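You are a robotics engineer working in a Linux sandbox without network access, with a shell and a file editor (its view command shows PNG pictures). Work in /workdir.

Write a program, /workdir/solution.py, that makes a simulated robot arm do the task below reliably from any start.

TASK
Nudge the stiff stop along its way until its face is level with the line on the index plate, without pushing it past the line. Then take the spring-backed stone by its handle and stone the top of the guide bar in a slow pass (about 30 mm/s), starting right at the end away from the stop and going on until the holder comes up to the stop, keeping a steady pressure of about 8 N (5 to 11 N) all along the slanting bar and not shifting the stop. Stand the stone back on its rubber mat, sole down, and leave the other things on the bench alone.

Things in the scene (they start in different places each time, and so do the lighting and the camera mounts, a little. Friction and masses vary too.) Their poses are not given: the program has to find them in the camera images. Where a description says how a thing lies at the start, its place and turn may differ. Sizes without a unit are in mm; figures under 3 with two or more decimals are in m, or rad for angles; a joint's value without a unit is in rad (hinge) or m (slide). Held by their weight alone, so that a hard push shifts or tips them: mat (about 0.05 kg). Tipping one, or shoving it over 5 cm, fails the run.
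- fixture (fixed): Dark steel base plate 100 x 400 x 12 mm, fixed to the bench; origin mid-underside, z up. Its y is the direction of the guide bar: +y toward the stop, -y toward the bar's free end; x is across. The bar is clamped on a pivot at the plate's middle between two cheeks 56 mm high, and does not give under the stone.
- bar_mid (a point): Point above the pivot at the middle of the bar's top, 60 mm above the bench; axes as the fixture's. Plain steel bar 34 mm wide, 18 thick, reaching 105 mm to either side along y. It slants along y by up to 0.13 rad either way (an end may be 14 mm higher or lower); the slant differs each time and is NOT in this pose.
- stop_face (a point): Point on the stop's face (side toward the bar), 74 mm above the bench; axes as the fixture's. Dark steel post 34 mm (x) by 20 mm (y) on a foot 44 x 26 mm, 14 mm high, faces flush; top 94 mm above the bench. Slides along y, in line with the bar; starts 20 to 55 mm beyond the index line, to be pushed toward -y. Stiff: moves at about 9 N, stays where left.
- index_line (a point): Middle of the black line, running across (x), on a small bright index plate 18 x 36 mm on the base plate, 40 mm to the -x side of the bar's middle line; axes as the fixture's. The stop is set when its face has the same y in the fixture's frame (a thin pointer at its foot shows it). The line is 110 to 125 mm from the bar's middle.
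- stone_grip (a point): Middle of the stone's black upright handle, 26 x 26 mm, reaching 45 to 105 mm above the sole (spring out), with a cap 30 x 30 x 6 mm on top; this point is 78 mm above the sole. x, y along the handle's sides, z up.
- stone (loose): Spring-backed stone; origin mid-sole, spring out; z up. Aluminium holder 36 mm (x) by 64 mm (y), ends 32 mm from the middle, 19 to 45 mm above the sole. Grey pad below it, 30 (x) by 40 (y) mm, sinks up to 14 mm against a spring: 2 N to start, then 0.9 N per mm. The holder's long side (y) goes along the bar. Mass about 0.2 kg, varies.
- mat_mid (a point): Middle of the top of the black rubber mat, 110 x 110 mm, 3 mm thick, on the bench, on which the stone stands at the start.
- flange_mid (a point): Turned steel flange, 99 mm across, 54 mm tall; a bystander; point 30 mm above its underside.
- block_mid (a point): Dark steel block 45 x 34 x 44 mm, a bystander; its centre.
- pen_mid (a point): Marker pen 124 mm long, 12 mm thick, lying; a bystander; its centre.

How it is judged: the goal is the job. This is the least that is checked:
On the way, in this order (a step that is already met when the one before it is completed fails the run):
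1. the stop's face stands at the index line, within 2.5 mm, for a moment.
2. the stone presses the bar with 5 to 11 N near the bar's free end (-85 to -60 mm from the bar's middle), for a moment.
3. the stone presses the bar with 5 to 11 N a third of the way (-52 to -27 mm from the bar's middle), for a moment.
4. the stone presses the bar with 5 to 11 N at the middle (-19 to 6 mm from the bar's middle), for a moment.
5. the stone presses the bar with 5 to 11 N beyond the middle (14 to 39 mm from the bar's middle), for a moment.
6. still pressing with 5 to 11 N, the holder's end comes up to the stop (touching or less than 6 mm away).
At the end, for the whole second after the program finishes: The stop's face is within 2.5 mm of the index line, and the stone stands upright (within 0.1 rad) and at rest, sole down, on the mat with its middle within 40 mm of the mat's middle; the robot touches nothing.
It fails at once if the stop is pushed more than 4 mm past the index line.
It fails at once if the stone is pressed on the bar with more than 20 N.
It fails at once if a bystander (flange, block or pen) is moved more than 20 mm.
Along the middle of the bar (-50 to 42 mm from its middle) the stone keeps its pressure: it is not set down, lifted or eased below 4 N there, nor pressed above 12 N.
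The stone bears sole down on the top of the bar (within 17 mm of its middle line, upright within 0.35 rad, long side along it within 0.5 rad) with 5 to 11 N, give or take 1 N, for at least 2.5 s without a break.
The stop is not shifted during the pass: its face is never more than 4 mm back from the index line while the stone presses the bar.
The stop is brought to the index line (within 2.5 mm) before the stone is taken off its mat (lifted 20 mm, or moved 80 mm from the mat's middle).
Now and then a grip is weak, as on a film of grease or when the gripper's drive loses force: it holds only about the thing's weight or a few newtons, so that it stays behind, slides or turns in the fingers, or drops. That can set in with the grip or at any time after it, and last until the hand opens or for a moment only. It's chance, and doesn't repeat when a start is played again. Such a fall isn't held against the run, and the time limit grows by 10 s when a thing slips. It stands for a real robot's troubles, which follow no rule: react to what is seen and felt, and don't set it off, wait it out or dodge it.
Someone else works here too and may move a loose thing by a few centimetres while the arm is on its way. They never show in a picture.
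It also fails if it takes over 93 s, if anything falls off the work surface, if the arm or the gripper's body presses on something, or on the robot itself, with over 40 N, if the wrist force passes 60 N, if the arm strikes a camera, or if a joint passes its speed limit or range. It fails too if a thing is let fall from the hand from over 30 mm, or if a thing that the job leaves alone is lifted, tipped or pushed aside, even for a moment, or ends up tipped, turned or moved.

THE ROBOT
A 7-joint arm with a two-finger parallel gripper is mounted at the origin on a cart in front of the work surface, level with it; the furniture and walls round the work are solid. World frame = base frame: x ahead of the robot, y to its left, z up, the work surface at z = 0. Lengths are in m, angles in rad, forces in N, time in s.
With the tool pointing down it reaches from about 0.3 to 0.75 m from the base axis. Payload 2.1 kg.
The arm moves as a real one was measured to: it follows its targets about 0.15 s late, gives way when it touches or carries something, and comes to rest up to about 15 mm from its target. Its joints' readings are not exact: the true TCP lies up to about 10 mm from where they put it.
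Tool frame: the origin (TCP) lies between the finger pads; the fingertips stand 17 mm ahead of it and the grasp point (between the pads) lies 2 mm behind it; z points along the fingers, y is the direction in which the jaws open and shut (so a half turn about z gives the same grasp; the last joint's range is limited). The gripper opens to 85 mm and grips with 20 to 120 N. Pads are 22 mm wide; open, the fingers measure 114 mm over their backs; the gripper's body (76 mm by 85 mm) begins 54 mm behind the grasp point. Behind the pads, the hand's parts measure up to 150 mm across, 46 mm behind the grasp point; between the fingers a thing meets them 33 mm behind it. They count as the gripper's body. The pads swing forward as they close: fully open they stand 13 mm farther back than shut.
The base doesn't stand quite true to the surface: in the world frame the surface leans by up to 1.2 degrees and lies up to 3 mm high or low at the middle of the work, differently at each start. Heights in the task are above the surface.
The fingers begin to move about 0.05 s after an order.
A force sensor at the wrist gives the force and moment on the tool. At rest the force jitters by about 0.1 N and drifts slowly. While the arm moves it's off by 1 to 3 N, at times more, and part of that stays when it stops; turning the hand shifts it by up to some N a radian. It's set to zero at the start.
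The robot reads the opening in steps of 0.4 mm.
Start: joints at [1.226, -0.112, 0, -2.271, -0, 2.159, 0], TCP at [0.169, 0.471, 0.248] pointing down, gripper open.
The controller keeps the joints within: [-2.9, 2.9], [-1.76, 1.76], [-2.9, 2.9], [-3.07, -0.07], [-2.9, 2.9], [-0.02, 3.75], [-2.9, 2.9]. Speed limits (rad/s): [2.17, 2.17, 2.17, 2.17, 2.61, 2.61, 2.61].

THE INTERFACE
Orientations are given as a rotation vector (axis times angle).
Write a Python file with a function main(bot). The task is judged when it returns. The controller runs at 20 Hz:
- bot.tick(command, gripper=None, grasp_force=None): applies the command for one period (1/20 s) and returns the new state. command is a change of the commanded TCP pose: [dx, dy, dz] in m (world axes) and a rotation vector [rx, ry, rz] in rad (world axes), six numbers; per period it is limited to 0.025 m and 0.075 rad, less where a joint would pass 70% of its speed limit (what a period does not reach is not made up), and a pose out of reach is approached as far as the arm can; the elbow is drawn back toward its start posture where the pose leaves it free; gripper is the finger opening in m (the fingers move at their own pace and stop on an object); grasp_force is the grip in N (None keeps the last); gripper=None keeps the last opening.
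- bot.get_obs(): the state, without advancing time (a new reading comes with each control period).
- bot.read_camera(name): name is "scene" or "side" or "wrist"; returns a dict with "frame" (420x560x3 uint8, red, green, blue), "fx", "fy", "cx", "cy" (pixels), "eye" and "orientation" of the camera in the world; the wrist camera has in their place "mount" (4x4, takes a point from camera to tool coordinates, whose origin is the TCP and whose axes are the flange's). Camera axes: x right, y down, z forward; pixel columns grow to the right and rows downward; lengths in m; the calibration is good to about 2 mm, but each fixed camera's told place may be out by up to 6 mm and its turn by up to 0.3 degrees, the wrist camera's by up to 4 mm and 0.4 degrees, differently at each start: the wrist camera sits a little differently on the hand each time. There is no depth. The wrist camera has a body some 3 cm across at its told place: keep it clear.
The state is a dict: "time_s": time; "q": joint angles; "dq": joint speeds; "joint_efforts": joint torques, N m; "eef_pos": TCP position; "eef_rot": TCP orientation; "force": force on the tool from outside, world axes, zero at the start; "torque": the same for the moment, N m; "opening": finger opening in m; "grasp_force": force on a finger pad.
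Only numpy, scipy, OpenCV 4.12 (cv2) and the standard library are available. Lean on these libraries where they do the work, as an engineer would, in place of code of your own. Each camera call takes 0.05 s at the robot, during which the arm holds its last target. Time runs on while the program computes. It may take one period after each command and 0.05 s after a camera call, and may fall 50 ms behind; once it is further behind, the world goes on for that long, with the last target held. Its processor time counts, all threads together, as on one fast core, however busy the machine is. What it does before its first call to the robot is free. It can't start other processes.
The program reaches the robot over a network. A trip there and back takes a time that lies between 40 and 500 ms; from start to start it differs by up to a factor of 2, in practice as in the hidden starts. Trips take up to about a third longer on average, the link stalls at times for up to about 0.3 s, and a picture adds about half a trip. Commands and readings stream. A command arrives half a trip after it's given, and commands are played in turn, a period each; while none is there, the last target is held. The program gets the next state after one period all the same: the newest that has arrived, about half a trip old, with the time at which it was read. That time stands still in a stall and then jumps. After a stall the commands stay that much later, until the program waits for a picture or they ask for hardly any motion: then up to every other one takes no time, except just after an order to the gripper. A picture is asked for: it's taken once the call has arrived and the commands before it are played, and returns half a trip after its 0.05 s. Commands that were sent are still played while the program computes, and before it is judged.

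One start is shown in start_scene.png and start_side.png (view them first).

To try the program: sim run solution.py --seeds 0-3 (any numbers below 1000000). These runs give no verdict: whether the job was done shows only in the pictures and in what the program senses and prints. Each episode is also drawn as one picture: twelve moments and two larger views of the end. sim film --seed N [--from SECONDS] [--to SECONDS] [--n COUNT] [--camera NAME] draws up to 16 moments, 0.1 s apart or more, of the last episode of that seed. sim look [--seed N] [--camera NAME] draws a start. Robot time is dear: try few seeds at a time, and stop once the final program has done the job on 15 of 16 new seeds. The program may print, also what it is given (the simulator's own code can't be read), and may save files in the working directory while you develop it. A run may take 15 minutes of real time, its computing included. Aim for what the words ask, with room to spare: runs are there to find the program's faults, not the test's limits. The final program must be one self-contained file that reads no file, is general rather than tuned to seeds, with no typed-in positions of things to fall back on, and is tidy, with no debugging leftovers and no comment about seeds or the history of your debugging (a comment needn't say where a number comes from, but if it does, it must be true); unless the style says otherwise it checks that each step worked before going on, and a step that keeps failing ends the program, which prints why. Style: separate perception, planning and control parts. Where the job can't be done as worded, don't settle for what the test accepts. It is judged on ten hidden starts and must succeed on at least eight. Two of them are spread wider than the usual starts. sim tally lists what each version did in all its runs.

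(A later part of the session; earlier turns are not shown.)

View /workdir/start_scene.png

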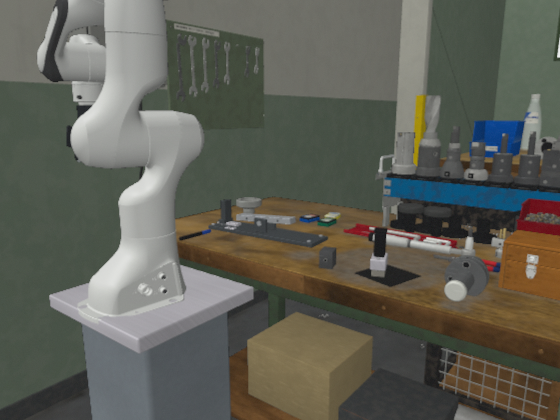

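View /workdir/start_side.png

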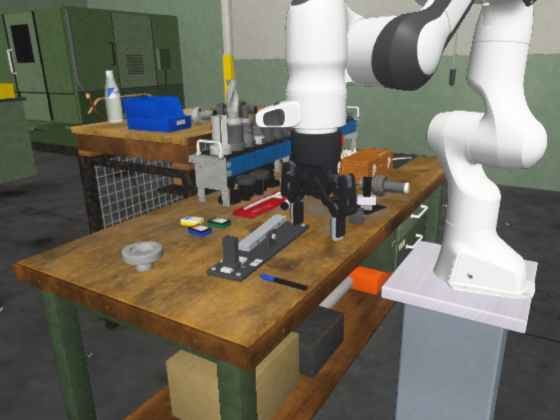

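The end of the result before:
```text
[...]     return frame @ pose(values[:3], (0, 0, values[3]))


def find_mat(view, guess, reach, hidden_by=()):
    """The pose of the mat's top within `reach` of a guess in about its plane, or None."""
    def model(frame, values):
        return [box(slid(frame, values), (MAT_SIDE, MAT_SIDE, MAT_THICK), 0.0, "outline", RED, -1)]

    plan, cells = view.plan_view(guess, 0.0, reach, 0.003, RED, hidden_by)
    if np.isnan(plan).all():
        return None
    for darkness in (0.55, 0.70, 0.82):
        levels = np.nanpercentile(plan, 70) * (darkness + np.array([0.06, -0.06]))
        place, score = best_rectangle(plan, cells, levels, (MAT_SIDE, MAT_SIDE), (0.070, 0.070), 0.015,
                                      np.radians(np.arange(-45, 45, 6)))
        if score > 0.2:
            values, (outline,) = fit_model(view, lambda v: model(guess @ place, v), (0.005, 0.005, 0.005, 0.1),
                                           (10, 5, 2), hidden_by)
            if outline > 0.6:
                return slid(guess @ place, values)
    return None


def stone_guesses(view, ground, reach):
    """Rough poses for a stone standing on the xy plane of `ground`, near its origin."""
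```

```bash
cd /workdir && sed -n 420,800p solution.py
```

```bash
cd /workdir && sed -n 800,1152p solution.py
```

View /workdir/pics/film_53_205.png

```text
    """Rough poses for a stone standing on the xy plane of `ground`, near its origin."""
    plan, cells = view.plan_view(ground, HOLDER_TOP, (reach, reach), 0.0015, BLUE)
    if np.isnan(plan).all():
        return
    for brightness in (0.80, 0.62, 0.91):
        levels = np.nanpercentile(plan, 99.5) * (brightness + np.array([-0.08, 0.08]))
        place, score = best_rectangle(plan, cells, levels, (0.036, 0.064), (0.040, 0.030), 0.008,
                                      np.radians(np.arange(-90, 90, 6)))
        if score > 0.4:
            yield ground @ place


def find_stone(view, guesses, height_spread=0.004):
    """The standing stone's pose, refined from the guess that the picture bears out best; or None."""
    best, best_support = None, 0.72
    for guess in guesses:
        values, (holder, foot) = fit_model(view, lambda v: stone_parts(slid(guess, v), v[4]),
                                           (0.005, 0.005, height_spread, 0.1, 0.0002), (9, 6, 3, 2))
        support = np.nanmean([holder, foot]) if holder > 0.6 else 0.0  # from overhead the cap hides the foot
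        if support > best_support:
            best, best_support = slid(guess, values), support
        if best_support > 0.9:
            break
    return best


def measure_stone(view, guess, mat):
    """The standing stone's pose from close by, with its height good enough for gripping; or None.

    The holder looks up to about 3 mm nearer than it is; within that range the mat's height counts.
    """
    stone = find_stone(view, [guess])
    if stone is None:
        return None
    mat = find_mat(view, mat, (0.13, 0.13), stone_shadow(stone)) if is_near(stone, mat) else None
    excess = 0.0015 if mat is None else np.clip(apply(inv(mat), stone[:3, 3])[2], 0.0005, 0.003)
    return find_stone(view, [stone @ shift(z=-excess)], height_spread=0.0)


def is_near(stone, mat):
    return norm(stone[:2, 3] - mat[:2, 3]) < MAT_SIDE


def find_held_stone(view, guess):
    """The held stone's pose in the tool frame, allowing for a slip since the guess; or None."""
    pivot = shift(z=GRIP_HEIGHT)

    def held(start, values):
        return start @ pivot @ pose(values[:3], values[3:6]) @ inv(pivot)

    best, best_support = None, 0.6
    for aside, tilt in ((0, 0), (-0.004, 0), (0.004, 0), (0, 0.2), (0, -0.2), (0, 0.3), (0, -0.3)):
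        start = held(guess, (aside, 0, 0, 0, tilt, 0))
        values, (holder, foot) = fit_model(view, lambda v: stone_parts(view.hand @ held(start, v), v[6]),
                                           (0.003, 0.001, 0.0001, 0.002, 0.01, 0.01, 0.0002), (8, 4, 2))
        if holder > best_support and foot > 0.3:
            best, best_support = held(start, values), holder
        if best_support > 0.75:
            break
    return best


def gap_to_stop(fixture, stone):
    """How far the nearer edge of the holder's end is from the stop's face."""
    edges = [(0, HOLDER_HALF, HOLDER_BOTTOM), (0, HOLDER_HALF, HOLDER_TOP)]
    return fixture.face - apply(inv(fixture.pose) @ stone, edges)[:, 1].max()


# ======================================================================================
# Planning
# ======================================================================================

DOWN = pose(rotvec=(np.pi, 0, 0))
# The finger links close in just behind the pads and would pinch the stone's cap, so the handle is
# gripped lightly and as high as it can be: with the cap resting on the roots of the pads.
GRIP_HEIGHT, GRIP_FORCE = 0.0864, 24.0
LOOSE_JAWS = 0.0283                  # clear of the handle, yet narrower than the cap
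LOOSE_HEIGHT = GRIP_HEIGHT - 0.0033  # with loose jaws the cap is clear of both pads and links here
CLEAR_JAWS = 0.037                   # clear of the cap, before the pads begin to swing up
PRESSURE, PASS_SPEED = 8.0, 0.030
PASS_START = -BAR_HALF + STONE_PAD_HALF + 0.002
PUSH_HEIGHT = POST_TOP - 0.015 + FINGERTIP
# Hand positions from which the bench is searched, tried in turn.
FIXTURE_VIEWPOINTS = [(0.535, 0.09, 0.40), (0.44, 0.12, 0.40), (0.60, 0.20, 0.38), (0.58, -0.10, 0.38)]
MAT_VIEWPOINTS = [(0.52, -0.24, 0.35), (0.43, -0.32, 0.38), (0.60, -0.14, 0.38), (0.52, 0.15, 0.40)]


def hand_over(frame, x=0.0, y=0.0, z=0.0):
    """The hand pointing down a frame's z with its jaws along y; the camera is on the -x side."""
    return frame @ shift(x, y, z) @ DOWN


def behind_stop(fixture, face, height=PUSH_HEIGHT):
    """Where the shut fingers touch the back of the stop when its face is at the given y."""
    return hand_over(fixture.pose, 0, face + POST_THICK + FINGER_BACK, height)


def nudge_length(gap):
    """Short of what is left, so that the stop creeps up to the line from one side."""
    return float(np.clip(0.7 * gap, 0.0007, 0.012))


def facing(frame, yaw):
    """The frame or its half turn, whichever lies nearer to a yaw."""
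    return max((frame, frame @ turn(np.pi)), key=lambda f: np.cos(yaw_of(f) - yaw))


def easier_grip(stone, hand, fixture):
    """Of the stone's two grips, the one that takes less turning now and at the bar."""
    return facing(stone, np.mean([yaw_of(hand), yaw_of(fixture.pose), bearing(stone)]))


def with_yaw(frame, yaw):
    return frame @ turn(yaw - yaw_of(frame))


def travel_time(start, goal):
    """Long enough for gentle speeds; the last joint makes the hand's turn and undoes the base's."""
    path = offset(goal, start)
    swing = bearing(goal) - bearing(start)
    length, angle = norm(path[:3]), max(norm(path[3:]), abs(path[5] - swing))
    return max(length / 0.28, 2.0 * np.sqrt(length), angle / 0.85, 0.2)


def plan_pass(at_start, at_stop):
    """The sole's starting frame, y along its track, and the length of the pass.

    The joint readings err differently from place to place, so each end of the track is taken from
    the fixture as it was seen with the hand at that end.
    """
    start = at_start.bar @ shift(y=PASS_START)
    end = at_stop.bar @ shift(y=gap_to_stop(at_stop, at_stop.bar) / np.cos(at_stop.slant))
    track = end[:3, 3] - start[:3, 3]
    return start, track / norm(track), norm(track)


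# ======================================================================================
# Control
# ======================================================================================

PERIOD = 0.05
OPEN = 0.085
TRIM_LIMIT = np.array([0.025] * 3 + [0.08] * 3)
FORCE_LIMIT = 28.0


class Arm:
    """Drives the hand to a goal pose. The command is the goal plus a trim for friction and load."""

    def __init__(self, bot):
        self.bot = bot
        self.state = bot.get_obs()
        self.fresh = True
        self.command = self.goal = self.hand
        self.trim = np.zeros(6)
        self.jaw_order = (None, None)
        self.forces = deque([np.array(self.state["force"])], maxlen=6)
        self.pad_forces = deque([0.0], maxlen=3)
        self.zero = np.zeros(3)
        self.mount_error = np.zeros(3)

    @property
    def hand(self):
        return pose(self.state["eef_pos"], self.state["eef_rot"])

    @property
    def time(self):
        return self.state["time_s"]

    def force(self, samples=3):
        return np.mean(list(self.forces)[-samples:], axis=0) - self.zero

    def tare(self):
        self.zero = self.zero + self.force(4)

    def step(self, goal=None):
        """One control period. `fresh` tells whether it brought a new reading."""
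        if goal is not None:
            self.goal = goal
        change = offset(displaced(self.goal, self.trim), self.command)
        change[:3] /= max(1, norm(change[:3]) / 0.024)
        change[3:] /= max(1, norm(change[3:]) / 0.065)
        before = self.time
        self.state = self.bot.tick(change, *self.jaw_order)
        self.jaw_order = (None, None)
        self.command = displaced(self.command, change)
        self.fresh = self.time > before
        if self.fresh:
            self.forces.append(np.array(self.state["force"]))
            self.pad_forces.append(self.state["grasp_force"])

    def correct(self, gain, free=()):
        """Works the pose error into the trim, except along the `free` directions; returns the error."""
        error = offset(self.goal, self.hand)
        for direction in free:
            error[:3] -= direction * (direction @ error[:3])
        if self.fresh:
            self.trim = np.clip(self.trim + gain * PERIOD * error, -TRIM_LIMIT, TRIM_LIMIT)
        return error

    def wait(self, seconds):
        for _ in range(round(seconds / PERIOD)):
            self.step()

    def travel(self, goal):
        """A smooth move through free space, during which the trim fades."""
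        start, path, trim = self.goal, offset(goal, self.goal), self.trim
        count = round(travel_time(start, goal) / PERIOD)
        for u in np.arange(1, count + 1) / count:
            share = u * u * (3 - 2 * u)
            self.trim = (1 - share) * trim
            self.step(displaced(start, share * path))
            if norm(self.force()) > FORCE_LIMIT:
                self.step(self.hand)
                raise Failure("the hand ran into something")

    def slide(self, vector, speed, until=None, gain=2.0):
        """A straight move at a steady speed, held on its line. True if `until` cut it short."""
        length = norm(vector)
        count = int(length / speed / PERIOD) + 1
        for _ in range(count):
            self.step(shift(*vector / count) @ self.goal)
            self.correct(gain, [vector / length])
            if until and self.fresh and until():
                return True
        return False

    def settle(self, tolerance, goal=None, patience=1.5):
        """Trims the command until the hand is at the goal."""
        self.step(goal)
        self.wait(0.2)
        for _ in range(round(patience / PERIOD)):
            error = self.correct(3.0)
            self.step()
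            if norm(error[:3]) < tolerance and norm(error[3:]) < 0.015 + 3 * tolerance:
                break

    def rest(self):
        """Waits until the hand is still; the elbow may go on drifting."""
        recent = deque(maxlen=3)
        self.wait(0.1)
        for _ in range(30):
            self.step()
            if self.fresh:
                recent.append(self.hand)
                motion = offset(recent[-1], recent[0])
                if len(recent) == 3 and norm(motion[:3]) < 0.0004 and norm(motion[3:]) < 0.002:
                    return

    def order_jaws(self, opening, force=None):
        self.jaw_order = (opening, force)

    def work_jaws(self, opening, force=None):
        """Orders the jaws and waits until they stop."""
        self.order_jaws(opening, force)
        self.wait(0.25)
        recent = deque(maxlen=4)
        for _ in range(40):
            self.step()
            if self.fresh:
                recent.append(self.state["opening"])
            if len(recent) == 4 and np.ptp(recent) < 0.0005:
                return

    def look(self, rest=True):
        if rest:
            self.rest()
        picture = self.bot.read_camera("wrist")
        self.state = self.bot.get_obs()
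        return View(picture, self.hand, self.state["opening"], self.mount_error)

    def grips_handle(self):
        return abs(self.state["opening"] - HANDLE_WIDTH) < 0.0012 and self.state["grasp_force"] > GRIP_FORCE / 2

    def grip_gives_way(self):
        """Whether the pads have lost their force while the stone bears on something."""
        prised_open = self.state["opening"] > HANDLE_WIDTH + 0.001
        pad_force = self.pad_forces[-1] if prised_open else max(self.pad_forces)
        return pad_force < GRIP_FORCE / 3 and self.force(2)[2] > 1.2


class Stroke:
    """Slides the held stone along a track, moving it along the normal to keep the pressure."""

    GAIN = 0.003       # m/s for each newton of error
    MAX_RATE = 0.015   # m/s

    def __init__(self, arm, normal, track):
        self.arm, self.normal, self.track = arm, normal, track
        self.tangent = track - normal * (normal @ track)
        self.tangent /= norm(self.tangent)
        self.pressures, self.drags = [], []

    def pressure(self, samples=3):
        return self.arm.force(samples) @ self.normal

    def drag(self, samples=3):
        return -self.arm.force(samples) @ self.tangent

    def step(self, speed):
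        arm = self.arm
        rate = np.clip(self.GAIN * (self.pressure(1) - PRESSURE), -self.MAX_RATE, self.MAX_RATE) * arm.fresh
        arm.step(shift(*PERIOD * (speed * self.track + rate * self.normal)) @ arm.goal)
        if speed:
            arm.correct(1.2, [self.normal, self.tangent])
        if self.pressure() > 14:
            raise Setback("the pressure ran too high")
        self.check_jaws()

    def check_jaws(self):
        if self.arm.grip_gives_way():
            raise GaveWay("the grip gave way under the pressure")

    def bear_down(self, height):
        """Lowers the stone onto the bar, about `height` below, and builds up the pressure."""
        def touching():
            self.check_jaws()
            return self.pressure(2) > 3.0

        if not self.arm.slide(-self.normal * (height + 0.025), 0.018, touching):
            raise Setback("the stone did not meet the bar")
        for _ in range(80):
            self.step(0.0)
            if abs(self.pressure(4) - PRESSURE) < 0.7:
                return
        raise Setback("the pressure did not build up")

    def feels_stop(self):
        """Whether the holder is felt to touch the stop, by a drag well above the pass's own."""
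        return len(self.drags) > 40 and self.drag() > np.median(self.drags) + 2.0

    def advance(self, distance, speed, margin=0.015):
        """Strokes on by a distance; within its last `margin`, touching the stop ends the move."""
        count = int(distance / speed / PERIOD) + 1
        for done in range(1, count + 1):
            self.step(distance / count / PERIOD)
            self.pressures.append(self.pressure())
            self.drags.append(self.drag())
            if len(self.pressures) > 10 and max(self.pressures[-10:]) < 3:
                raise Setback("the pressure was lost")
            if distance * (1 - done / count) < margin and self.feels_stop():
                return

    def hold(self, seconds):
        for _ in range(round(seconds / PERIOD)):
            self.step(0.0)


# ======================================================================================
# The job
# ======================================================================================

TRIES = 4
LAST_REGRIP = 52.0     # s; any later there is no time to take the stone back and grip it afresh
LAST_REDO = 66.0       # s; any later there is no time for another pass
UP = np.array([0.0, 0.0, 1.0])


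class Job:
    """The steps in order. Each checks its result; a setback is tried again, a failure ends the job."""

    def __init__(self, bot):
        self.arm = Arm(bot)
        self.overview = None         # the fixture as seen whole
        self.fixture = None          # as last seen
        self.fixture_at_stop = None  # as seen with the hand at the stop
        self.mat = None
        self.stone = None            # where the stone last stood, or was last in the hand
        self.held = None             # the stone's pose in the tool frame while it is held
        self.as_gripped = None       # the same, just after the fingers closed

    def say(self, message):
        print(f"{self.arm.time:5.1f} s  {message}")

    def retry(self, what, step):
        for _ in range(TRIES):
            try:
                return step()
            except Setback as setback:
                self.say(f"setback: {setback}")
                reason = setback
```

```text
                reason = setback
        raise Failure(f"could not {what}: {reason}")

    def run(self):
        self.retry("calibrate the wrist camera", self.calibrate)
        self.locate_fixture()
        self.set_stop()
        self.locate_mat()
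        flaw = self.retry("stone the bar", self.stone_bar)
        self.retry("stand the stone on its mat", self.put_away)
        if flaw:
            raise Failure(f"{flaw}, and there was no time for another pass")
        self.say("done")

    # ----- finding things -----

    def calibrate(self):
        error = measure_mount(self.arm.look())
        if error is None:
            self.arm.travel(self.arm.goal @ turn(0.6))  # into another light
            raise Setback("the finger pads do not show")
        self.arm.mount_error = error

    def search(self, what, viewpoints, find):
        for viewpoint in viewpoints:
            self.arm.travel(hand_over(np.eye(4), *viewpoint))
            view = self.arm.look()
            found = find(view)
            if found is not None:
                return found, view
        raise Failure(f"{what} is not to be seen")

    def see_fixture(self, view, whole=False, pointer=True):
        """Updates the fixture's pose and, with `pointer`, the stop's place."""
        hidden_by = () if self.held is None else stone_shadow(view.hand @ self.held)
        fixture = refine_fixture(view, self.overview._replace(face=self.fixture.face), whole, hidden_by)
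        if fixture is None:
            raise Setback("the picture does not match the fixture")
        face = read_pointer(view, fixture) if pointer else fixture.face
        if face is None:
            raise Setback("the stop's pointer does not show")
        self.fixture = fixture._replace(face=face)

    def look_at_stop(self):
        """Returns how far the stop's face stands beyond the line."""
        self.retry("see the stop", lambda: self.see_fixture(self.arm.look()))
        return self.fixture.face - self.fixture.line

    def locate_fixture(self):
        self.overview = self.fixture = self.search("the fixture", FIXTURE_VIEWPOINTS, find_fixture)[0]
        self.arm.order_jaws(0.0, 60.0)
        places = iter([(0.0, 0.05, 0.24), (-0.02, 0.09, 0.26), (0.02, 0.07, 0.28), (0.0, 0.11, 0.30)])

        def measure():
            self.arm.travel(hand_over(self.fixture.pose, *next(places)))
            self.see_fixture(self.arm.look(), whole=True)

        self.retry("measure the fixture", measure)
        self.overview = self.fixture
        self.say(f"bar slants {self.fixture.slant:+.3f} rad, "
                 f"stop is {1e3 * (self.fixture.face - self.fixture.line):.1f} mm beyond the line")

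    def locate_mat(self):
        """Finds the mat, and the stone on it; if that does not show from here, the next look is at the mat."""
        def find(view):
            return find_mat(view, moved_to(self.overview.pose, ground_under(view)[:3, 3]), (0.24, 0.39))

        self.mat, view = self.search("the mat", MAT_VIEWPOINTS, find)
        stone = find_stone(view, stone_guesses(view, self.mat, 0.11))
        self.stone = self.mat
        if stone is not None:
            self.see_mat_under(view, stone)

    def see_mat_under(self, view, stone):
        """Notes the standing stone and measures the mat again, leaving out what the stone hides."""
        self.stone = stone
        mat = find_mat(view, self.mat, (0.13, 0.13), stone_shadow(stone))
        if mat is not None:
            self.mat = mat

    # ----- the stop -----

    def set_stop(self):
        arm, clearance, above = self.arm, 0.010, POST_TOP + FINGERTIP + 0.024
        arm.travel(behind_stop(self.fixture, self.fixture.face + clearance, above))
        self.look_at_stop()
        arm.tare()
        arm.step(behind_stop(self.fixture, self.fixture.face + clearance, above))
        if arm.slide(self.fixture.pose[:3, 2] * (PUSH_HEIGHT - above), 0.05, lambda: arm.force()[2] > 6):
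            arm.travel(shift(z=0.04) @ arm.hand)
            raise Failure("the fingers cannot get down behind the stop")
        arm.settle(0.003)

        # The arm gives way under the push, so the first stroke leaves the stop well short.
        ahead = -self.fixture.pose[:3, 1]
        stroke = ahead @ offset(behind_stop(self.fixture, self.fixture.line + 0.002), arm.goal)[:3]
        speed = 0.025
        for _ in range(16):
            if arm.slide(ahead * stroke, speed, lambda: norm(arm.force()) > 24, gain=0.0):
                break
            arm.wait(0.15)
            gap = self.look_at_stop()
            if gap < 0.0006:
                break
            stroke, speed = nudge_length(gap), 0.015
        self.fixture_at_stop = self.fixture

        arm.travel(behind_stop(self.fixture, self.fixture.face + clearance))
        arm.travel(behind_stop(self.fixture, self.fixture.face + clearance, above + 0.01))
        gap = self.look_at_stop()
        self.say(f"stop is {1e3 * gap:+.1f} mm from the line")
        if abs(gap) > 0.002:
            raise Failure("the stop could not be brought to the line")
        arm.order_jaws(OPEN)

    # ----- taking and leaving the stone -----

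    def see_standing_stone(self, view, reach=0.10):
        """The stone near where it was last known to be: on the mat, the bench or the fixture."""
        place, plate = self.stone[:3, 3], self.fixture.pose @ shift(z=PLATE_TOP)
        grounds = sorted((self.mat, plate, self.fixture.bar), key=lambda g: abs(apply(inv(g), place)[2]))
        searched = chain.from_iterable(stone_guesses(view, moved_to(g, place), reach) for g in grounds)
        close_by = [self.stone @ shift(x, y) for x, y in product((-0.006, 0.006), repeat=2)]
        return find_stone(view, chain([self.stone], searched, close_by))

    def find_lost_stone(self):
        """Looks from higher up, where the stone was lost and along the way it was carried."""
        for place in (self.stone[:3, 3], self.mat[:3, 3], self.fixture.bar[:3, 3]):
            ground = moved_to(self.overview.pose, place)
            self.arm.travel(shift(z=max(0.0, 0.22 - self.arm.goal[2, 3])) @ self.arm.goal)
            self.arm.travel(hand_over(ground, x=0.03, z=0.28))
            self.stone = ground
            stone = self.see_standing_stone(self.arm.look(), reach=0.16)
            if stone is not None:
                self.stone = stone
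                return
        raise Failure("the stone is not standing anywhere in sight")

    def hover_over_stone(self, height):
        """Brings the open hand over the stone, following it if it has been moved."""
        arm = self.arm
        for _ in range(TRIES):
            self.stone = easier_grip(self.stone, arm.goal, self.fixture)
            arm.travel(hand_over(self.stone, z=height))
            stone = self.see_standing_stone(arm.look())
            if stone is None:
                self.find_lost_stone()
                continue
            stone = facing(stone, yaw_of(self.stone))
            change, self.stone = offset(stone, self.stone), stone
            if norm(change[:3]) < 0.015 and norm(change[3:]) < 0.12:
                return
            self.say("the stone is not where it was expected")
        raise Setback("the stone does not keep still")

    def reach_for_stone(self):
        """Lowers the open fingers round the handle, a little below the height of the grip."""
        arm, above = self.arm, CAP_TOP + 0.030
        self.hover_over_stone(above)
        arm.tare()
        arm.step(hand_over(self.stone, z=above))
        blocked = arm.slide(self.stone[:3, 2] * (GRIP_HEIGHT - above), 0.06, lambda: arm.force()[2] > 4)
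        stone = None if blocked else measure_stone(arm.look(), self.stone, self.mat)
        if stone is None:
            arm.travel(hand_over(self.stone, z=above))
            raise Setback("the stone is not between the fingers")
        self.stone = stone
        arm.settle(0.001, hand_over(self.stone, z=LOOSE_HEIGHT))

    def close_on_handle(self):
        """Closes loosely, rises until the pads are felt to carry the cap, and only then grips."""
        arm = self.arm

        def carried():
            rise = apply(inv(self.stone), arm.hand[:3, 3])[2] - GRIP_HEIGHT
            return rise > 0.0012 or (rise > -0.001 and arm.force(2)[2] < -0.9)

        arm.work_jaws(LOOSE_JAWS, GRIP_FORCE)
        arm.tare()
        if arm.slide(self.stone[:3, 2] * 0.025, 0.010, carried, gain=3.0):
            arm.work_jaws(0.0)
        if arm.grips_handle():
            self.held = self.as_gripped = find_held_stone(arm.look(rest=False), inv(DOWN) @ shift(z=-GRIP_HEIGHT))
        if self.held is None:
            arm.work_jaws(arm.state["opening"] + 0.003)
            arm.settle(0.001, hand_over(self.stone, z=LOOSE_HEIGHT))
            self.let_go()
            raise Setback("the fingers did not get a firm hold of the handle")

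    def take_stone(self):
        arm = self.arm
        self.reach_for_stone()
        self.close_on_handle()
        self.say(f"stone gripped with {arm.state['grasp_force']:.0f} N")
        arm.travel(shift(z=0.08) @ arm.goal)
        try:
            self.check_grip(arm.look())
        except Slipped:
            self.set_down(self.stone)
            raise

    def see_held_stone(self, view):
        """Updates where the stone is in the fingers; False if it does not show there."""
        if self.arm.state["opening"] < HANDLE_WIDTH / 2:
            self.stone, self.held = self.arm.hand @ self.held, None
            self.arm.work_jaws(OPEN)
            self.find_lost_stone()
            raise Setback("the stone fell from the fingers")
        held = find_held_stone(view, self.held)
        if held is not None:
            self.held = held
        return held is not None

    def check_grip(self, view):
        """Asks for a fresh grip, while there is time, if this one is weak or the stone has moved."""
        arm, seen = self.arm, self.see_held_stone(view)
        moved = norm(apply(self.held - self.as_gripped, (0, 0, HOLDER_TOP)))
        if (not seen or moved > 0.005 or not arm.grips_handle()) and arm.time < LAST_REGRIP:
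            raise Slipped(f"unsound grip: {arm.state['grasp_force']:.0f} N, "
                          + (f"stone moved {1e3 * moved:.1f} mm" if seen else "stone far out of place"))

    def carrying(self, sole):
        """The hand's pose that puts the held stone's sole at a frame."""
        return sole @ inv(self.held)

    def let_go(self):
        """Opens in two stages, so that the pads are clear of the cap before they swing up, and rises."""
        self.arm.work_jaws(CLEAR_JAWS)
        self.arm.work_jaws(OPEN)
        self.held = None
        self.arm.travel(self.arm.hand @ shift(z=-0.075))

    def leave_on(self, ground):
        """Lets go of the stone where it bears on a surface, and notes its place."""
        stone = self.arm.hand @ self.held
        self.stone = with_yaw(moved_to(ground, stone[:3, 3]), yaw_of(stone))
        self.let_go()

    def set_down(self, spot):
        """Presses the stone lightly onto its support, so that its spring lifts the cap off the pads."""
        arm, height = self.arm, 0.025
        arm.travel(self.carrying(spot @ shift(z=height)))
        arm.rest()
        arm.tare()
        if not arm.slide(-UP * (height + 0.025), 0.018, lambda: arm.force(2)[2] > 3.5 or arm.grip_gives_way()):
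            arm.travel(shift(z=0.08) @ arm.goal)
            raise Failure("nothing bears the stone where it should stand")
        self.leave_on(spot)

    def return_stone(self):
        """Carries the stone from wherever it is to the middle of the mat."""
        arm, yaw = self.arm, yaw_of(self.fixture.pose)
        arm.travel(shift(z=max(0.0, 0.19 - arm.goal[2, 3])) @ arm.goal)
        for aside, height in ((0.05, 0.21), (0.08, 0.30)):
            arm.travel(hand_over(with_yaw(self.mat, yaw), x=aside, z=height))
            view = arm.look()
            self.see_held_stone(view)
            mat = find_mat(view, self.mat, (0.16, 0.16), stone_shadow(view.hand @ self.held))
            if mat is not None:
                self.mat = mat
                return self.set_down(with_yaw(mat, yaw))
        raise Failure("the mat is no longer to be seen")

    def put_away(self):
        if self.held is None:
            self.take_stone()
        self.return_stone()
        view = self.arm.look()
        stone = self.see_standing_stone(view)
        if stone is None:
            self.find_lost_stone()
            raise Setback("the stone is not standing where it was left")
        self.see_mat_under(view, stone)
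        miss = norm(offset(stone, self.mat)[:2])
        self.say(f"stone stands {1e3 * miss:.0f} mm from the mat's middle")
        if miss > 0.028:
            raise Setback("the stone is off the mat's middle")

    # ----- stoning -----

    def stone_bar(self):
        """One try at the pass. Returns what was wrong with it if there is no time for another."""
        if self.held is None:
            self.retry("take the stone", self.take_stone)
        try:
            flaw = self.make_pass()
            if flaw and self.arm.time < LAST_REDO:
                raise Setback(flaw)
        except GaveWay:
            self.arm.goal = shift(z=-0.003) @ self.arm.hand
            self.leave_on(self.fixture.bar)
            raise
        except Setback as setback:
            if self.held is not None:
                self.lift_off()
            if isinstance(setback, Slipped):
                self.return_stone()
            raise
        self.lift_off()
        return flaw

    def lift_off(self):
        self.arm.travel(shift(*0.045 * UP - 0.012 * self.fixture.pose[:3, 1]) @ self.arm.goal)

    def touch_down(self):
        """Presses the stone onto the bar's free end; returns the stroke and how far it has to go."""
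        arm, height = self.arm, 0.026
        arm.travel(self.carrying(self.fixture.bar @ shift(y=PASS_START, z=0.050)))
        arm.travel(self.carrying(self.fixture.bar @ shift(y=PASS_START, z=height)))
        view = arm.look()
        self.check_grip(view)
        self.see_fixture(view, pointer=False)
        start, track, length = plan_pass(self.fixture, self.fixture_at_stop)
        arm.wait(0.2)
        arm.tare()
        arm.step(self.carrying(start @ shift(z=height)))
        stroke = Stroke(arm, start[:3, 2], track)
        stroke.bear_down(height)
        self.check_grip(arm.look(rest=False))
        return stroke, length

    def make_pass(self):
        """Strokes up to the stop, closing the last gap by sight. Returns any flaw in the pass."""
        stroke, length = self.touch_down()
        stroke.advance(length - 0.001, PASS_SPEED)
        for _ in range(5):
            stroke.hold(0.3)
            view = self.arm.look(rest=False)
            self.see_held_stone(view)
            self.see_fixture(view)
            gap = gap_to_stop(self.fixture, view.hand @ self.held)
            if gap < 0.0015 or (gap < 0.003 and stroke.feels_stop()):
                break
            stroke.advance(gap, 0.015)
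        low, high = min(stroke.pressures), max(stroke.pressures)
        stop_error = self.fixture.face - self.fixture.line
        self.say(f"pass made at {low:.1f} to {high:.1f} N, holder {1e3 * gap:.1f} mm from the stop, "
                 f"stop {1e3 * stop_error:+.1f} mm from the line")
        if abs(stop_error) > 0.0025:
            self.lift_off()
            self.return_stone()
            raise Failure("the stop was shifted during the pass")
        if low < 5 or high > 11:
            return "the pressure left its range"
        return "the holder did not come up to the stop" if gap > 0.004 else None


def main(bot):
    job = Job(bot)
    try:
        job.run()
    except Failure as failure:
        job.say(f"stopped: {failure}")
```

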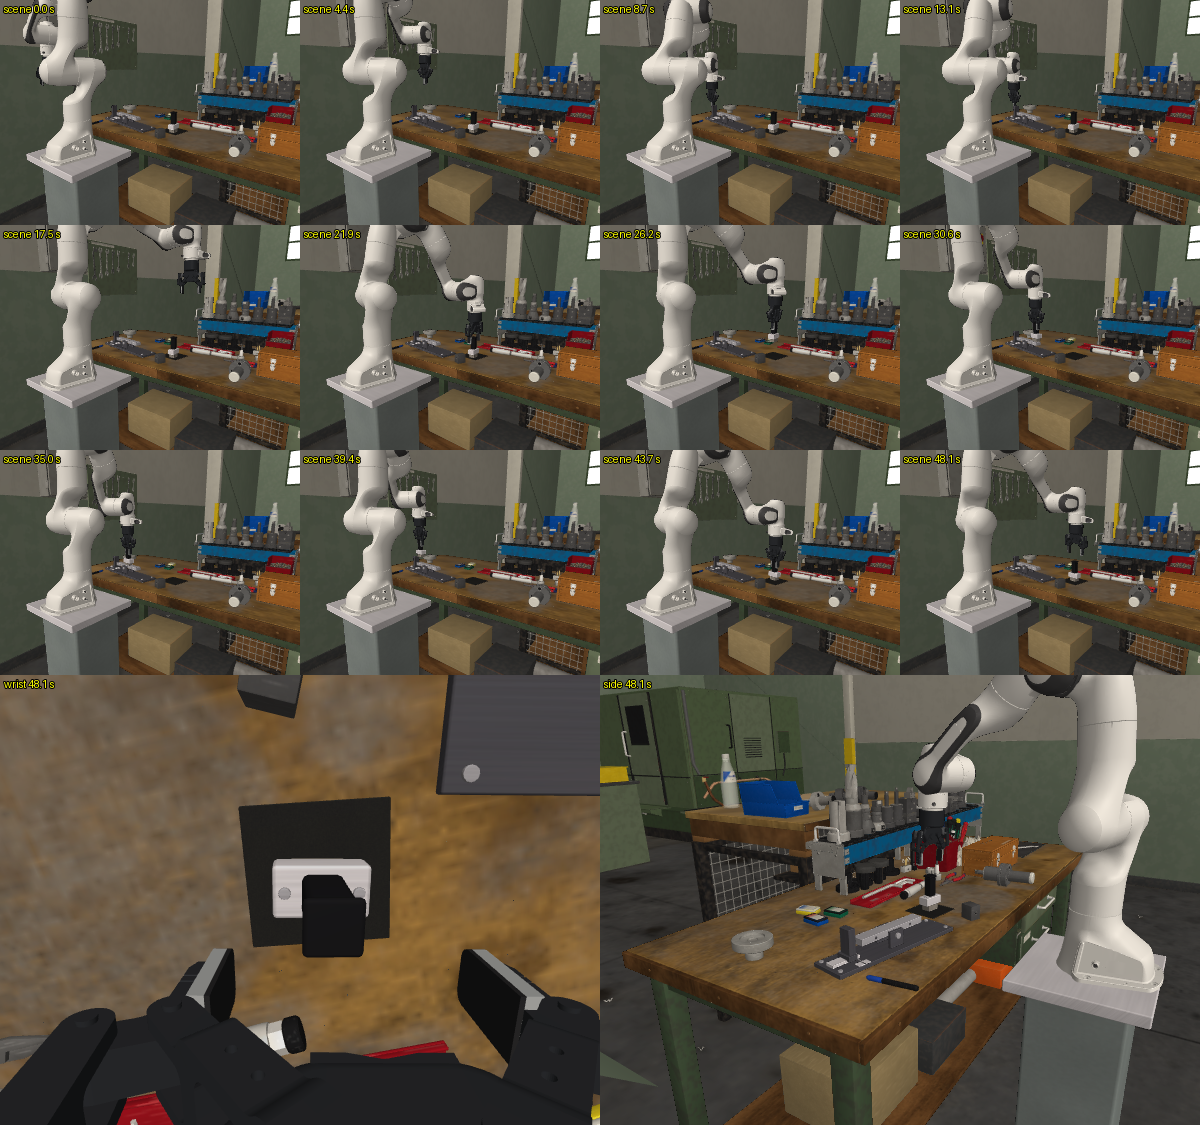

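```bash
cd /workdir && md5sum solution.py && sim run solution.py --seeds 300-307 2>&1 | grep -v drawn
```

```text
8cf650c9e028e2cad46e71180be5a7c0  solution.py
seed 300: ran (48.36 s, 1.17 s of it while the program computed)
  peaks (forces smoothed over 0.04 s; joint_speed as a share of its limit): {'wrist_N': 9.73, 'joint_speed': 0.52}
  printed:
      5.0 s  bar slants +0.105 rad, stop is 28.8 mm beyond the line
     14.3 s  stop is +0.4 mm from the line
     23.4 s  stone gripped with 25 N
     37.8 s  pass made at 6.8 to 9.3 N, holder 0.1 mm from the stop, stop +0.5 mm from the line
     47.0 s  stone stands 2 mm from the mat's middle
     47.0 s  done
seed 301: ran (50.28 s, 1.1 s of it while the program computed)
  peaks (forces smoothed over 0.04 s; joint_speed as a share of its limit): {'wrist_N': 9.72, 'joint_speed': 0.52}
  printed:
      4.9 s  bar slants +0.125 rad, stop is 33.8 mm beyond the line
     15.0 s  stop is -0.1 mm from the line
     24.8 s  stone gripped with 24 N
     39.6 s  pass made at 7.0 to 9.3 N, holder 0.1 mm from the stop, stop -0.1 mm from the line
     49.0 s  stone stands 1 mm from the mat's middle
     49.0 s  done
seed 302: ran (50.07 s, 1.02 s of it while the program computed)
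  peaks (forces smoothed over 0.04 s; joint_speed as a share of its limit): {'wrist_N': 9.7, 'joint_speed': 0.34}
  printed:
      5.1 s  bar slants -0.048 rad, stop is 38.3 mm beyond the line
     15.4 s  stop is +0.4 mm from the line
     25.2 s  stone gripped with 24 N
     39.4 s  pass made at 7.6 to 8.9 N, holder 0.9 mm from the stop, stop +0.6 mm from the line
     48.7 s  stone stands 2 mm from the mat's middle
     48.7 s  done
seed 303: ran (48.31 s, 1.13 s of it while the program computed)
  peaks (forces smoothed over 0.04 s; joint_speed as a share of its limit): {'wrist_N': 9.74, 'joint_speed': 0.57}
  printed:
      5.1 s  bar slants +0.101 rad, stop is 40.1 mm beyond the line
     15.5 s  stop is -0.4 mm from the line
     24.3 s  stone gripped with 25 N
     38.0 s  pass made at 7.0 to 9.4 N, holder 0.2 mm from the stop, stop -0.4 mm from the line
     46.9 s  stone stands 3 mm from the mat's middle
     46.9 s  done
seed 304: ran (49.18 s, 0.68 s of it while the program computed)
  peaks (forces smoothed over 0.04 s; joint_speed as a share of its limit): {'wrist_N': 9.75, 'joint_speed': 0.42}
  printed:
      4.8 s  bar slants -0.040 rad, stop is 54.1 mm beyond the line
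     15.7 s  stop is +0.0 mm from the line
     25.4 s  stone gripped with 26 N
     38.7 s  pass made at 7.3 to 8.7 N, holder 0.7 mm from the stop, stop -0.0 mm from the line
     47.9 s  stone stands 1 mm from the mat's middle
     47.9 s  done
seed 305: ran (49.15 s, 0.91 s of it while the program computed)
  peaks (forces smoothed over 0.04 s; joint_speed as a share of its limit): {'wrist_N': 9.91, 'joint_speed': 0.42}
  printed:
      4.7 s  bar slants -0.061 rad, stop is 44.0 mm beyond the line
     15.2 s  stop is +0.2 mm from the line
     24.5 s  stone gripped with 24 N
     37.9 s  pass made at 7.3 to 8.7 N, holder 0.8 mm from the stop, stop +0.2 mm from the line
     47.8 s  stone stands 2 mm from the mat's middle
     47.8 s  done
seed 306: ran (49.9 s, 0.75 s of it while the program computed)
  peaks (forces smoothed over 0.04 s; joint_speed as a share of its limit): {'wrist_N': 9.68, 'joint_speed': 0.42}
  printed:
      5.0 s  bar slants -0.022 rad, stop is 45.1 mm beyond the line
     15.6 s  stop is +0.2 mm from the line
     25.4 s  stone gripped with 24 N
     39.4 s  pass made at 7.4 to 8.6 N, holder 0.4 mm from the stop, stop +0.2 mm from the line
     48.5 s  stone stands 0 mm from the mat's middle
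     48.5 s  done
seed 307: ran (47.74 s, 0.78 s of it while the program computed)
  peaks (forces smoothed over 0.04 s; joint_speed as a share of its limit): {'wrist_N': 9.71, 'joint_speed': 0.46}
  printed:
      4.6 s  bar slants -0.012 rad, stop is 53.4 mm beyond the line
     15.3 s  stop is -0.2 mm from the line
     24.5 s  stone gripped with 24 N
     38.2 s  pass made at 7.3 to 8.8 N, holder 0.7 mm from the stop, stop -0.3 mm from the line
     46.4 s  stone stands 2 mm from the mat's middle
     46.4 s  done
8 run
```

```bash
cd /workdir && sim run solution.py --seeds 308-315 2>&1
```

```text
seed 308: ran (49.22 s, 1.08 s of it while the program computed)
  peaks (forces smoothed over 0.04 s; joint_speed as a share of its limit): {'wrist_N': 9.7, 'joint_speed': 0.35}
  printed:
      4.8 s  bar slants +0.101 rad, stop is 39.9 mm beyond the line
     15.4 s  stop is +0.4 mm from the line
     25.1 s  stone gripped with 25 N
     38.9 s  pass made at 6.5 to 10.0 N, holder 0.1 mm from the stop, stop +0.4 mm from the line
     47.9 s  stone stands 2 mm from the mat's middle
     47.9 s  done
seed 309: ran (49.35 s, 1.32 s of it while the program computed)
  peaks (forces smoothed over 0.04 s; joint_speed as a share of its limit): {'wrist_N': 9.72, 'joint_speed': 0.37}
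  printed:
      4.7 s  bar slants +0.113 rad, stop is 40.3 mm beyond the line
     15.1 s  stop is +0.4 mm from the line
     24.7 s  stone gripped with 24 N
     38.4 s  pass made at 6.4 to 9.4 N, holder -0.0 mm from the stop, stop +0.4 mm from the line
     47.9 s  stone stands 2 mm from the mat's middle
     47.9 s  done
seed 310: ran (49.9 s, 0.86 s of it while the program computed)
  peaks (forces smoothed over 0.04 s; joint_speed as a share of its limit): {'wrist_N': 9.83, 'joint_speed': 0.31}
  printed:
      4.7 s  bar slants +0.020 rad, stop is 49.2 mm beyond the line
     15.3 s  stop is +0.4 mm from the line
     24.6 s  stone gripped with 24 N
     39.1 s  pass made at 7.4 to 8.5 N, holder 0.7 mm from the stop, stop +0.4 mm from the line
     48.5 s  stone stands 0 mm from the mat's middle
     48.5 s  done
seed 311: ran (49.63 s, 0.88 s of it while the program computed)
  peaks (forces smoothed over 0.04 s; joint_speed as a share of its limit): {'wrist_N': 9.94, 'joint_speed': 0.46}
  printed:
      5.0 s  bar slants -0.045 rad, stop is 52.2 mm beyond the line
     15.9 s  stop is -0.2 mm from the line
     25.4 s  stone gripped with 25 N
     38.3 s  pass made at 7.3 to 8.5 N, holder 0.7 mm from the stop, stop -0.1 mm from the line
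     48.2 s  stone stands 2 mm from the mat's middle
     48.2 s  done
seed 312: ran (49.51 s, 1.07 s of it while the program computed)
  peaks (forces smoothed over 0.04 s; joint_speed as a share of its limit): {'wrist_N': 9.79, 'joint_speed': 0.47}
  printed:
      5.2 s  bar slants -0.010 rad, stop is 34.3 mm beyond the line
     15.4 s  stop is +0.3 mm from the line
     24.9 s  stone gripped with 24 N
     39.2 s  pass made at 7.2 to 9.1 N, holder 0.8 mm from the stop, stop +0.4 mm from the line
     48.2 s  stone stands 1 mm from the mat's middle
     48.2 s  done
seed 313: ran (51.03 s, 0.84 s of it while the program computed)
  peaks (forces smoothed over 0.04 s; joint_speed as a share of its limit): {'wrist_N': 9.81, 'joint_speed': 0.5}
  printed:
      5.0 s  bar slants +0.014 rad, stop is 27.3 mm beyond the line
     15.1 s  stop is +0.0 mm from the line
     25.2 s  stone gripped with 24 N
     39.4 s  pass made at 7.3 to 8.5 N, holder 0.8 mm from the stop, stop +0.1 mm from the line
     49.7 s  stone stands 2 mm from the mat's middle
     49.7 s  done
seed 314: ran (46.93 s, 1.18 s of it while the program computed)
  peaks (forces smoothed over 0.04 s; joint_speed as a share of its limit): {'wrist_N': 9.84, 'joint_speed': 0.52}
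  printed:
      4.6 s  bar slants +0.066 rad, stop is 31.8 mm beyond the line
     14.6 s  stop is +0.1 mm from the line
     24.0 s  stone gripped with 24 N
     37.4 s  pass made at 7.4 to 8.7 N, holder 1.0 mm from the stop, stop +0.2 mm from the line
     45.5 s  stone stands 1 mm from the mat's middle
     45.5 s  done
seed 315: ran (48.35 s, 0.68 s of it while the program computed)
  peaks (forces smoothed over 0.04 s; joint_speed as a share of its limit): {'wrist_N': 9.71, 'joint_speed': 0.49}
  printed:
      4.8 s  bar slants +0.086 rad, stop is 47.6 mm beyond the line
     15.5 s  stop is +0.4 mm from the line
     24.6 s  stone gripped with 25 N
     38.4 s  pass made at 6.9 to 9.6 N, holder 0.9 mm from the stop, stop +0.4 mm from the line
     47.0 s  stone stands 2 mm from the mat's middle
     47.0 s  done
seed 308 drawn, picture: /workdir/pics/film_69_308.png
seed 309 drawn, picture: /workdir/pics/film_69_309.png
seed 310 drawn, picture: /workdir/pics/film_69_310.png
seed 311 drawn, picture: /workdir/pics/film_69_311.png
seed 312 drawn, picture: /workdir/pics/film_69_312.png
seed 313 drawn, picture: /workdir/pics/film_69_313.png
seed 314 drawn, picture: /workdir/pics/film_69_314.png
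seed 315 drawn, picture: /workdir/pics/film_69_315.png
8 run
```

```bash
cd /workdir && md5sum solution.py && sim tally 2>&1 | tail -90; python3 - <<'E'
import cv2,glob,numpy as np
ims=[]
for s in range(300,316):
    f=sorted(glob.glob(f'/workdir/pics/film_*_{s}.png'))[-1]
    im=cv2.imread(f); h,w=im.shape[:2]
    c=im[675:,600:]
    c=cv2.resize(c,(480,360),interpolation=cv2.INTER_AREA)
    cv2.putText(c,str(s),(420,20),0,0.7,(0,255,255),2)
    ims.append(c)
cv2.imwrite('/workdir/pics/ends.png',np.vstack([np.hstack(ims[i:i+4]) for i in range(0,16,4)]))
E
```

```bash
cd /workdir && sim film --seed 308 --from 30 --to 40 --n 12 --camera wrist
```

```text
8cf650c9e028e2cad46e71180be5a7c0  solution.py
versions 1-5: 11 runs
version 6, dev/v2.py: 1 runs, on seeds 1; peak wrist force 2 N, highest fall 0 mm, largest shift of a thing to be left alone 0 mm
version 7, dev/rec.py: 4 runs, on seeds 1-4; peak wrist force 13 N, highest fall 1 mm, largest shift of a thing to be left alone 0 mm
version 8, dev/rec.py: 12 runs, on seeds 1-12; peak wrist force 14 N, highest fall 0 mm, largest shift of a thing to be left alone 0 mm
version 9, dev/rec.py: 2 runs, on seeds 0,9; peak wrist force 10 N, highest fall 0 mm, largest shift of a thing to be left alone 0 mm
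version 10, dev/rec.py: 1 runs, on seeds 6; peak wrist force 11 N, highest fall 0 mm, largest shift of a thing to be left alone 0 mm
version 11, solution.py: 8 runs, on seeds 100-107; peak wrist force 10 N, highest fall 2 mm, largest shift of a thing to be left alone 0 mm
version 12, dev/rec.py: 1 runs, on seeds 103; peak wrist force 10 N, highest fall 1 mm, largest shift of a thing to be left alone 0 mm
version 13, dev/rec.py: 2 runs, on seeds 11,103; peak wrist force 10 N, highest fall 1 mm, largest shift of a thing to be left alone 0 mm
version 14, dev/rec.py: 1 runs, on seeds 103; peak wrist force 10 N, highest fall 1 mm, largest shift of a thing to be left alone 0 mm
version 15, solution.py: 8 runs, on seeds 200-207; peak wrist force 10 N, highest fall 0 mm, largest shift of a thing to be left alone 0 mm
version 16, dev/rec.py: 1 runs, on seeds 205; peak wrist force 10 N, highest fall 0 mm, largest shift of a thing to be left alone 0 mm
version 17, solution.py as it stands: 17 runs, on seeds 205,300-315; peak wrist force 10 N, highest fall 0 mm, largest shift of a thing to be left alone 0 mm
```

```text
picture: /workdir/pics/part_2_308.png
```

View /workdir/pics/ends.png

View /workdir/pics/part_2_308.png

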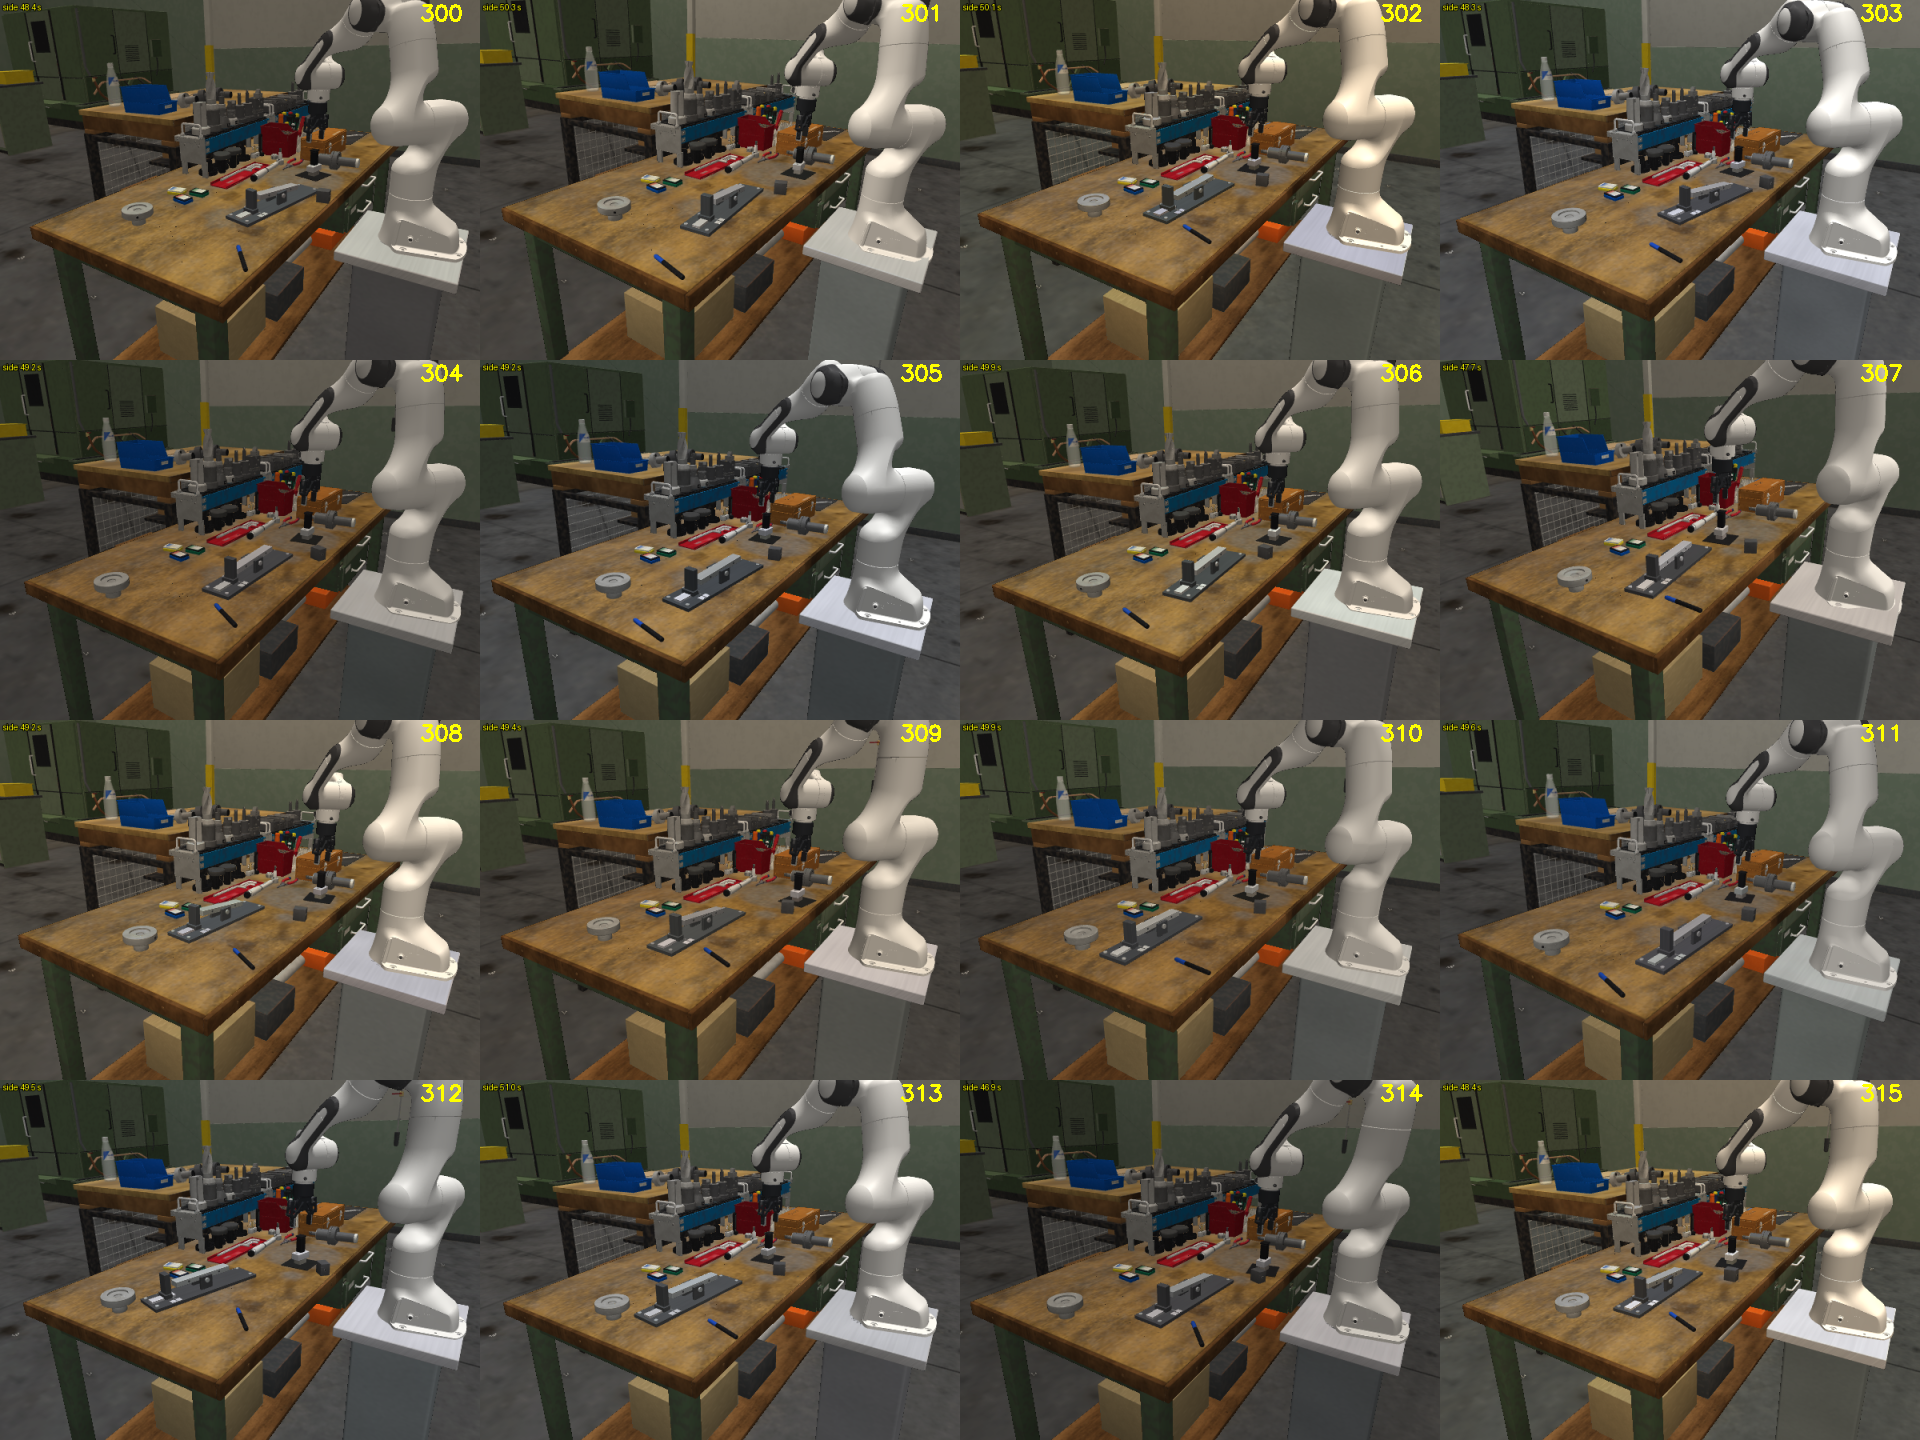

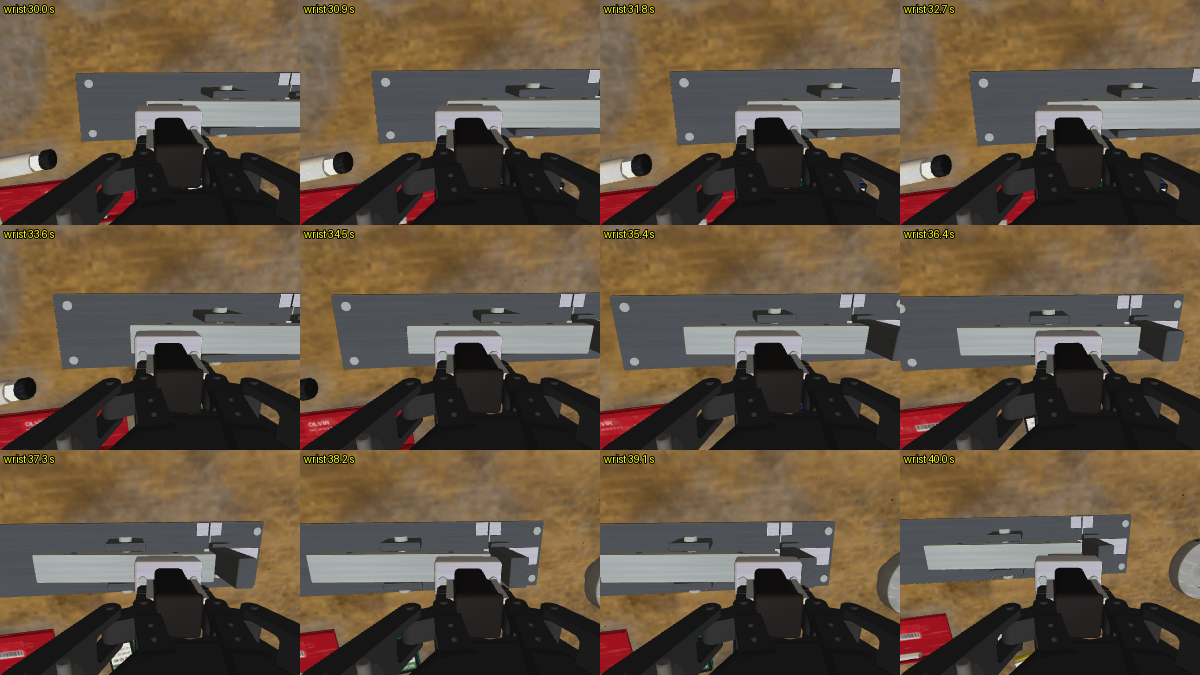

